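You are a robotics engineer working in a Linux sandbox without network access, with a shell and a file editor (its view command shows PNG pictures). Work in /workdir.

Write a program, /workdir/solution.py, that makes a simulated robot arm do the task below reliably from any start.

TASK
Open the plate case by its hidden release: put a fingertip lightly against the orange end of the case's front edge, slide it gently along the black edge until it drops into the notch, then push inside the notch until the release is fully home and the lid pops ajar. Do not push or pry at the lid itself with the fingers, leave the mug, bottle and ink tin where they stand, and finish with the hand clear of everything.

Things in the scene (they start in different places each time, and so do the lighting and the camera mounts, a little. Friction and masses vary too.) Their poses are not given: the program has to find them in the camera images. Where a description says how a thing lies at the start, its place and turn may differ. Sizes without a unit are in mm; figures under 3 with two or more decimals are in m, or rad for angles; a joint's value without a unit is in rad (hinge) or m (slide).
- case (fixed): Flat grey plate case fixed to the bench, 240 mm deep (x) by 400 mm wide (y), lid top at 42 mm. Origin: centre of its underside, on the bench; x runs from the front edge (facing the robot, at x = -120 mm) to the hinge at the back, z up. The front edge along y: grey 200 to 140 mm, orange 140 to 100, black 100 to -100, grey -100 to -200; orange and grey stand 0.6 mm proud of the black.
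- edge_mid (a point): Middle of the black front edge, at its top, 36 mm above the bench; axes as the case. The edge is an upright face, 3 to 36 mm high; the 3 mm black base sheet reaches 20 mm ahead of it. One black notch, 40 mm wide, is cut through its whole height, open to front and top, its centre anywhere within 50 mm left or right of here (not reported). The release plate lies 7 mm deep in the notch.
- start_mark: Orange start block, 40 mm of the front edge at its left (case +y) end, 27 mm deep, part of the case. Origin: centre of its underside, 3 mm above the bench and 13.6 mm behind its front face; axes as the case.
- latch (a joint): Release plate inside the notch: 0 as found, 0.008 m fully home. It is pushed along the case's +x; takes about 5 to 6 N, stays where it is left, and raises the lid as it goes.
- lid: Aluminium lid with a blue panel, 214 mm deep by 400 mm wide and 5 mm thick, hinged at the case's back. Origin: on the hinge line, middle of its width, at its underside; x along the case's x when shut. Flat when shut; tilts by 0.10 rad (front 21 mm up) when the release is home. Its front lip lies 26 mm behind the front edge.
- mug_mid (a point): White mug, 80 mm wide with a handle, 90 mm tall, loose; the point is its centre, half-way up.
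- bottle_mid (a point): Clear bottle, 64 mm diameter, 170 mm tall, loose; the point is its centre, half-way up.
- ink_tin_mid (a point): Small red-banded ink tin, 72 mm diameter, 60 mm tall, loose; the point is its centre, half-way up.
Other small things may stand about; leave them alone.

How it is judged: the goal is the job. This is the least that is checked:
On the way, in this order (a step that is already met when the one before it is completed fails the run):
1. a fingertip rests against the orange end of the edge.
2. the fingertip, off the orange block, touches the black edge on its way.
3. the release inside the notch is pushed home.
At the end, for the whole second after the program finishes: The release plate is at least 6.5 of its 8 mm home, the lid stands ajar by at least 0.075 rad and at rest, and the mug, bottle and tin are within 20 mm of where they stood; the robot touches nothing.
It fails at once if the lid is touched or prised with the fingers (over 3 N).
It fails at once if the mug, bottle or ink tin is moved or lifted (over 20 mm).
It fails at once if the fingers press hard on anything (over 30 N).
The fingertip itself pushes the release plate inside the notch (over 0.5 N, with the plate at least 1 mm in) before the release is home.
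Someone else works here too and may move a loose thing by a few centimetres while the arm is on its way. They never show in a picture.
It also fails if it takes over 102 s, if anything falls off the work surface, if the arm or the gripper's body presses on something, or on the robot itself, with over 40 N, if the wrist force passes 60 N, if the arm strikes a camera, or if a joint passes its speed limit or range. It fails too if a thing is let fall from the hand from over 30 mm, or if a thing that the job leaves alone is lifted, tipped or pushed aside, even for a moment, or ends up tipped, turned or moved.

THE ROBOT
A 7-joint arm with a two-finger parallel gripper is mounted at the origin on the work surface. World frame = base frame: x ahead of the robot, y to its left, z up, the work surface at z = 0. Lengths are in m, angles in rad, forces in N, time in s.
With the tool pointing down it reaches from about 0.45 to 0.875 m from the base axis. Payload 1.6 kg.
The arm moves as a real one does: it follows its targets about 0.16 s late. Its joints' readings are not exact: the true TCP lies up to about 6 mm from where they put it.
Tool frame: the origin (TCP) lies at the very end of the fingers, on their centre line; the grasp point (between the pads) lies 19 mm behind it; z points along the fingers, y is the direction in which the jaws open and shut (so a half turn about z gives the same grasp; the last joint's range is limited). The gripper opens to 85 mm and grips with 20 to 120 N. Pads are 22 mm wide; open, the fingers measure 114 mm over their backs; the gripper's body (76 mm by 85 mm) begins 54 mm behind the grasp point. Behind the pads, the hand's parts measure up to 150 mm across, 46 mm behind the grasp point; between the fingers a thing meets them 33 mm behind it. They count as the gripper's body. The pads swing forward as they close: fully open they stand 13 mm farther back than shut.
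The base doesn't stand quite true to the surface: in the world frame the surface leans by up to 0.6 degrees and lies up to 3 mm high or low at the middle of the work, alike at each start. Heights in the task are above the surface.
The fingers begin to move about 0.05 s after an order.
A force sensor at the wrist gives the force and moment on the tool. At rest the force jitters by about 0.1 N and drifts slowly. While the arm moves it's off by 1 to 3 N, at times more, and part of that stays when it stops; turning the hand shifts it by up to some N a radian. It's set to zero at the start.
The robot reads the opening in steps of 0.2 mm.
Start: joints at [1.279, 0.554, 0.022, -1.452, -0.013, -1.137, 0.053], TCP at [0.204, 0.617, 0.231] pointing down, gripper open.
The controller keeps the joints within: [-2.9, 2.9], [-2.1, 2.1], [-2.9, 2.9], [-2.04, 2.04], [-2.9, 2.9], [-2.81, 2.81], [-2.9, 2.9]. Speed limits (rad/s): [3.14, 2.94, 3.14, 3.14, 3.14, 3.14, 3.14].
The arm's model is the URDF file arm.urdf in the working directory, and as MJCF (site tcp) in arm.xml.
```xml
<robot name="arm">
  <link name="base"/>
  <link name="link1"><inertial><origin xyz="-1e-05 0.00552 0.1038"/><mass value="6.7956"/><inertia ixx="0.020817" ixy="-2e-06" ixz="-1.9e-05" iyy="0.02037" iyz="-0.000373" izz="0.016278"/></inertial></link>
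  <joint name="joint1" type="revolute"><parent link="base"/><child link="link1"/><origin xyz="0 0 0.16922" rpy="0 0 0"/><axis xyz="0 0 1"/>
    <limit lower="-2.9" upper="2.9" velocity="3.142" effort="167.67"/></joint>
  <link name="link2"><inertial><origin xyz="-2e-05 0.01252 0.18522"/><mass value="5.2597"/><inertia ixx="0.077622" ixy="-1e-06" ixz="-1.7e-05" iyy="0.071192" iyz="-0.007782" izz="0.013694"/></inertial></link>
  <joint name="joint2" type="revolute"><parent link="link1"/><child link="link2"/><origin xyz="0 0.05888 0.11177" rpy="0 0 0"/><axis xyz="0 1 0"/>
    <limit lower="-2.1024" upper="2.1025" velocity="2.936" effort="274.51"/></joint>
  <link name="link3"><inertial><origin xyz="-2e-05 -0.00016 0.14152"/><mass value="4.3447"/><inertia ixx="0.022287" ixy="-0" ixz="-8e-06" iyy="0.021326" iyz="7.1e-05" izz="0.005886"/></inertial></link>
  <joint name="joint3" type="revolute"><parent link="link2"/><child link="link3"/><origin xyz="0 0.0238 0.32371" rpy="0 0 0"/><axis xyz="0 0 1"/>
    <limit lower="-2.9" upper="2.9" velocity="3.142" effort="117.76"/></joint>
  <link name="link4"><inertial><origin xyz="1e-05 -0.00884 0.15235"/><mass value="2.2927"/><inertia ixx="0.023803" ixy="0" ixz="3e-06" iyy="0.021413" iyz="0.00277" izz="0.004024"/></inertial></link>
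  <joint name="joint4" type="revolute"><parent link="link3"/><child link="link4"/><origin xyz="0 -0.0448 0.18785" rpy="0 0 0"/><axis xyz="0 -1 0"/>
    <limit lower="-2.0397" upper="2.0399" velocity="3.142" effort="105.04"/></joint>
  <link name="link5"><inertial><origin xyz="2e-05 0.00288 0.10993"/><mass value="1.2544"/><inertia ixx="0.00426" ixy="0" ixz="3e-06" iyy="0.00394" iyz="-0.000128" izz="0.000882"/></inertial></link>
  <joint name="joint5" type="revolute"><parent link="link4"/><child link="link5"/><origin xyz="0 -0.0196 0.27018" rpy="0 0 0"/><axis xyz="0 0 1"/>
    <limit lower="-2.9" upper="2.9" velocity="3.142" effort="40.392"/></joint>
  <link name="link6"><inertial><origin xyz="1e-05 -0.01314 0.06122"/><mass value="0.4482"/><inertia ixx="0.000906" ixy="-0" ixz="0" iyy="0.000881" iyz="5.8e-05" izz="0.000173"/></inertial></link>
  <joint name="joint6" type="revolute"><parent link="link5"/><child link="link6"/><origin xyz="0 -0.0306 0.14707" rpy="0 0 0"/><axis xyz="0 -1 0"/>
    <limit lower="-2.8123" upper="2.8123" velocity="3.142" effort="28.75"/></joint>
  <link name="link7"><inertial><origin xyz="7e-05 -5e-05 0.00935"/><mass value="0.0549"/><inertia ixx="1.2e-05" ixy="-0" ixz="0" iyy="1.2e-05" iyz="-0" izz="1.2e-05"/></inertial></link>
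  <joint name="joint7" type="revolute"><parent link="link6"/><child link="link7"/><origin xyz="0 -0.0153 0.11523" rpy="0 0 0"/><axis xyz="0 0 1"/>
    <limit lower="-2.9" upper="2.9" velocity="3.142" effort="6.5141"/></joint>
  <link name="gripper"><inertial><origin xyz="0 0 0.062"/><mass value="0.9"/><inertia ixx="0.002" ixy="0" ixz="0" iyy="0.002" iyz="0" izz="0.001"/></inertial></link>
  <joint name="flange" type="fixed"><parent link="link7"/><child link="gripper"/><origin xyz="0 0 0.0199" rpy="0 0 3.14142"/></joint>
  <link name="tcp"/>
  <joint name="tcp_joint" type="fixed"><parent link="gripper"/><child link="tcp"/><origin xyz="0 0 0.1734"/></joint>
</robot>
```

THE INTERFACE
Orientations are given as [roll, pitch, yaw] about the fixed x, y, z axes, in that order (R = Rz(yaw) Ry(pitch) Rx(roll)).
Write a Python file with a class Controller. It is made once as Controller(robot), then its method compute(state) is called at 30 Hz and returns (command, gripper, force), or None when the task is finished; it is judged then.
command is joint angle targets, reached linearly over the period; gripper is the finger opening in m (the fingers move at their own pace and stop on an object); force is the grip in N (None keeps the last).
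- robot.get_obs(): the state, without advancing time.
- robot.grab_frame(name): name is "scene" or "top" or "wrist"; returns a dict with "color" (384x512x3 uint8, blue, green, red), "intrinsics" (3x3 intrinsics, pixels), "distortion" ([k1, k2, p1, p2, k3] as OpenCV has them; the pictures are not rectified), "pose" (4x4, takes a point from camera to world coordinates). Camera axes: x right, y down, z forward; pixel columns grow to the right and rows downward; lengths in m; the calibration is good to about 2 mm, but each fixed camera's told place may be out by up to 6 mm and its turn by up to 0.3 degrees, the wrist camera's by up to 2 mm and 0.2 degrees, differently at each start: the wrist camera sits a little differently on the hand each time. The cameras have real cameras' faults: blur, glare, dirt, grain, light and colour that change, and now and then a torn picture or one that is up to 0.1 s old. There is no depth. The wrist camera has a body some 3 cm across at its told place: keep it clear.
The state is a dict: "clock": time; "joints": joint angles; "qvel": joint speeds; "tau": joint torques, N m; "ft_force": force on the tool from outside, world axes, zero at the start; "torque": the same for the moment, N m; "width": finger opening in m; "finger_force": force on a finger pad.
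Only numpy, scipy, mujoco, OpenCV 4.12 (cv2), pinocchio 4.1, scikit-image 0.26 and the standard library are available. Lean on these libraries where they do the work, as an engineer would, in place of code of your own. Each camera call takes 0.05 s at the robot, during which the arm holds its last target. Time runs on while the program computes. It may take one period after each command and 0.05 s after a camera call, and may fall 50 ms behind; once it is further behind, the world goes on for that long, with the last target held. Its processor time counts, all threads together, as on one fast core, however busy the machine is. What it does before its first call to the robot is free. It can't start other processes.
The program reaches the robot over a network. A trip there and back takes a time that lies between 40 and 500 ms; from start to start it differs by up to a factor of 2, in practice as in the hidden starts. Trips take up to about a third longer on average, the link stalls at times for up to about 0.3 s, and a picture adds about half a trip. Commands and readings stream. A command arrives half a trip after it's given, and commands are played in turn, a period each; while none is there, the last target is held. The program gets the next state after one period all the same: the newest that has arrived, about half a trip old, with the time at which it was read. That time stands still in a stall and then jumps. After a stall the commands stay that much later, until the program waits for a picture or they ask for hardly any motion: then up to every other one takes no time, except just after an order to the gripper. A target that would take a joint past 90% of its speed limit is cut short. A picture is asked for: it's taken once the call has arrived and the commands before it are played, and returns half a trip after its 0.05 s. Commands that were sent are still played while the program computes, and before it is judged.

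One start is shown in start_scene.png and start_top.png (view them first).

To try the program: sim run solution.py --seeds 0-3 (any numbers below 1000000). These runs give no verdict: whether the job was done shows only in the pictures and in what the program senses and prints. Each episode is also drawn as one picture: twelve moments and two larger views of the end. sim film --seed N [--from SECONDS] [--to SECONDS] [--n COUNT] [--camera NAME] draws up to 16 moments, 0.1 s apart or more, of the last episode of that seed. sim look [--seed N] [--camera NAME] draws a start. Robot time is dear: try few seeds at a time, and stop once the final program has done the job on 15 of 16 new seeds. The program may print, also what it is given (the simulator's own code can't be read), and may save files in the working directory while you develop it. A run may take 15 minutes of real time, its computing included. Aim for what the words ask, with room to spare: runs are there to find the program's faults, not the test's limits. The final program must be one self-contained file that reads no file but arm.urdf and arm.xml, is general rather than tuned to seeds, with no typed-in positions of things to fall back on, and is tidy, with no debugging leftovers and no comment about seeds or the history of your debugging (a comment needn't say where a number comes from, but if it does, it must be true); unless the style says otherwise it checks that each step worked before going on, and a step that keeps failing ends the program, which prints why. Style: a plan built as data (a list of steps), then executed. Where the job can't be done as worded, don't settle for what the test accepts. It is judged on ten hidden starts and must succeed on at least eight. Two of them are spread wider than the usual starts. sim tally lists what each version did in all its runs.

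View /workdir/start_scene.png

View /workdir/start_top.png

```bash
cd /workdir; ls -la; cat arm.xml; sim --help; nproc
```

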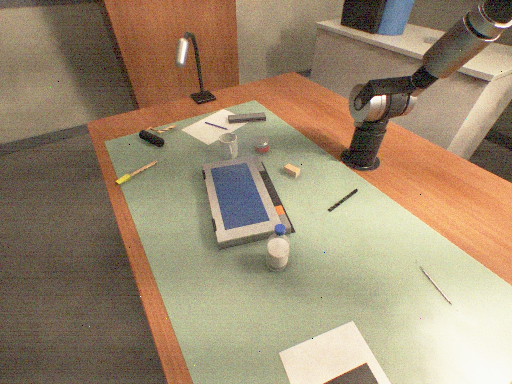

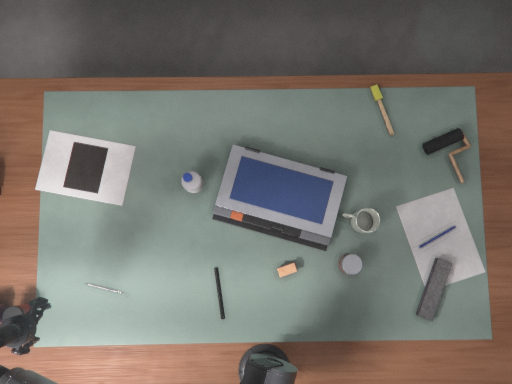

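```text
total 664
drwxr-xr-x  3 agent agent   4096 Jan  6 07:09 .
drwxr-xr-x 23 root  root    4096 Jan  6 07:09 ..
-rw-r--r--  1 agent agent   3477 Jan  1  1970 arm.urdf
-rw-r--r--  1 agent agent   2410 Jan  1  1970 arm.xml
drwxr-xr-x  2 agent agent   4096 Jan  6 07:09 pics
-rw-r--r--  1 agent agent 407716 Jan  1  1970 start_scene.png
-rw-r--r--  1 agent agent 246551 Jan  1  1970 start_top.png
<mujoco model="arm">
  <compiler angle="radian" eulerseq="XYZ"/>
  <worldbody>
    <body name="link1" pos="0 0 0.16922" euler="0 0 0">
      <joint name="joint1" axis="0 0 1" range="-2.9 2.9" armature="4.33"/>
      <inertial pos="-1e-05 0.00552 0.1038" mass="6.7956" fullinertia="0.020817 0.02037 0.016278 -2e-06 -1.9e-05 -0.000373"/>
      <body name="link2" pos="0 0.05888 0.11177" euler="0 0 0">
        <joint name="joint2" axis="0 1 0" range="-2.1024 2.1025" armature="11.4"/>
        <inertial pos="-2e-05 0.01252 0.18522" mass="5.2597" fullinertia="0.077622 0.071192 0.013694 -1e-06 -1.7e-05 -0.007782"/>
        <body name="link3" pos="0 0.0238 0.32371" euler="0 0 0">
          <joint name="joint3" axis="0 0 1" range="-2.9 2.9" armature="2.45"/>
          <inertial pos="-2e-05 -0.00016 0.14152" mass="4.3447" fullinertia="0.022287 0.021326 0.005886 -0 -8e-06 7.1e-05"/>
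          <body name="link4" pos="0 -0.0448 0.18785" euler="0 0 0">
            <joint name="joint4" axis="0 -1 0" range="-2.0397 2.0399" armature="1.44"/>
            <inertial pos="1e-05 -0.00884 0.15235" mass="2.2927" fullinertia="0.023803 0.021413 0.004024 0 3e-06 0.00277"/>
            <body name="link5" pos="0 -0.0196 0.27018" euler="0 0 0">
              <joint name="joint5" axis="0 0 1" range="-2.9 2.9" armature="0.247"/>
              <inertial pos="2e-05 0.00288 0.10993" mass="1.2544" fullinertia="0.00426 0.00394 0.000882 0 3e-06 -0.000128"/>
              <body name="link6" pos="0 -0.0306 0.14707" euler="0 0 0">
                <joint name="joint6" axis="0 -1 0" range="-2.8123 2.8123" armature="0.15"/>
                <inertial pos="1e-05 -0.01314 0.06122" mass="0.4482" fullinertia="0.000906 0.000881 0.000173 -0 0 5.8e-05"/>
                <body name="link7" pos="0 -0.0153 0.11523" euler="0 0 0">
                  <joint name="joint7" axis="0 0 1" range="-2.9 2.9" armature="0.0121"/>
                  <inertial pos="7e-05 -5e-05 0.00935" mass="0.0549" fullinertia="1.2e-05 1.2e-05 1.2e-05 -0 0 -0"/>
                  <body name="gripper" pos="0 0 0.0199" euler="0 0 3.14142">
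                    <inertial pos="0 0 0.062" mass="0.9" diaginertia="0.002 0.002 0.001"/>
                    <site name="tcp" pos="0 0 0.1734"/>
                  </body>
                </body>
              </body>
            </body>
          </body>
        </body>
      </body>
    </body>
  </worldbody>
</mujoco>usage: sim [-h] {run,look,film,tally} ...

positional arguments:
  {run,look,film,tally}

options:
  -h, --help            show this help message and exit
4
```

```bash
cd /workdir; sim run -h; sim look -h; sim film -h; sim tally -h; for s in 1 2 3 4 5 6; do sim look --seed $s --camera top; done; sim look --seed 1 --camera wrist; ls pics; python3 -c "
import cv2
a=cv2.imread('start_top.png');cv2.imwrite('/tmp/a.png',cv2.resize(a[130:290,190:390],None,fx=5,fy=5,interpolation=cv2.INTER_CUBIC))"
```

View /tmp/a.png

```text
usage: sim run [-h] [--seeds SEEDS] [--film] program

positional arguments:
  program

options:
  -h, --help     show this help message and exit
  --seeds SEEDS
  --film
usage: sim look [-h] [--seed SEED] [--camera CAMERA]

options:
  -h, --help       show this help message and exit
  --seed SEED
  --camera CAMERA
usage: sim film [-h] [--seed SEED] [--from START] [--to STOP] [--n N]
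                [--camera CAMERA]

options:
  -h, --help       show this help message and exit
  --seed SEED
  --from START
  --to STOP
  --n N
  --camera CAMERA
usage: sim tally [-h] [program]

positional arguments:
  program

options:
  -h, --help  show this help message and exit
picture: /workdir/pics/look_1.png
picture: /workdir/pics/look_2.png
picture: /workdir/pics/look_3.png
picture: /workdir/pics/look_4.png
picture: /workdir/pics/look_5.png
picture: /workdir/pics/look_6.png
picture: /workdir/pics/look_7.png
look_1.png
look_2.png
look_3.png
look_4.png
look_5.png
look_6.png
look_7.png
```

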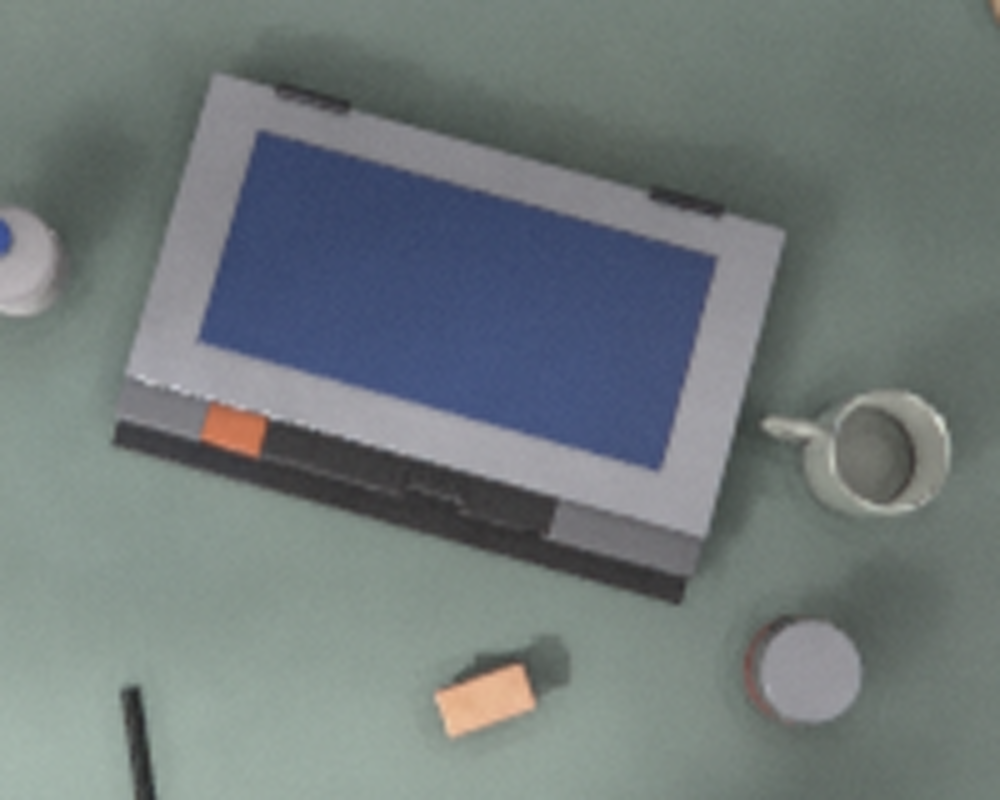

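```bash
cd /workdir; python3 -c "
import cv2,numpy as np
a=[cv2.imread(f'pics/look_{i}.png') for i in range(1,8)]
print([x.shape for x in a])
cv2.imwrite('/tmp/a.png',np.vstack([np.hstack(a[:3]),np.hstack(a[3:6])]))"
```

View /tmp/a.png

View /workdir/pics/look_7.png

```text
[(384, 512, 3), (384, 512, 3), (384, 512, 3), (384, 512, 3), (384, 512, 3), (384, 512, 3), (384, 512, 3)]
```

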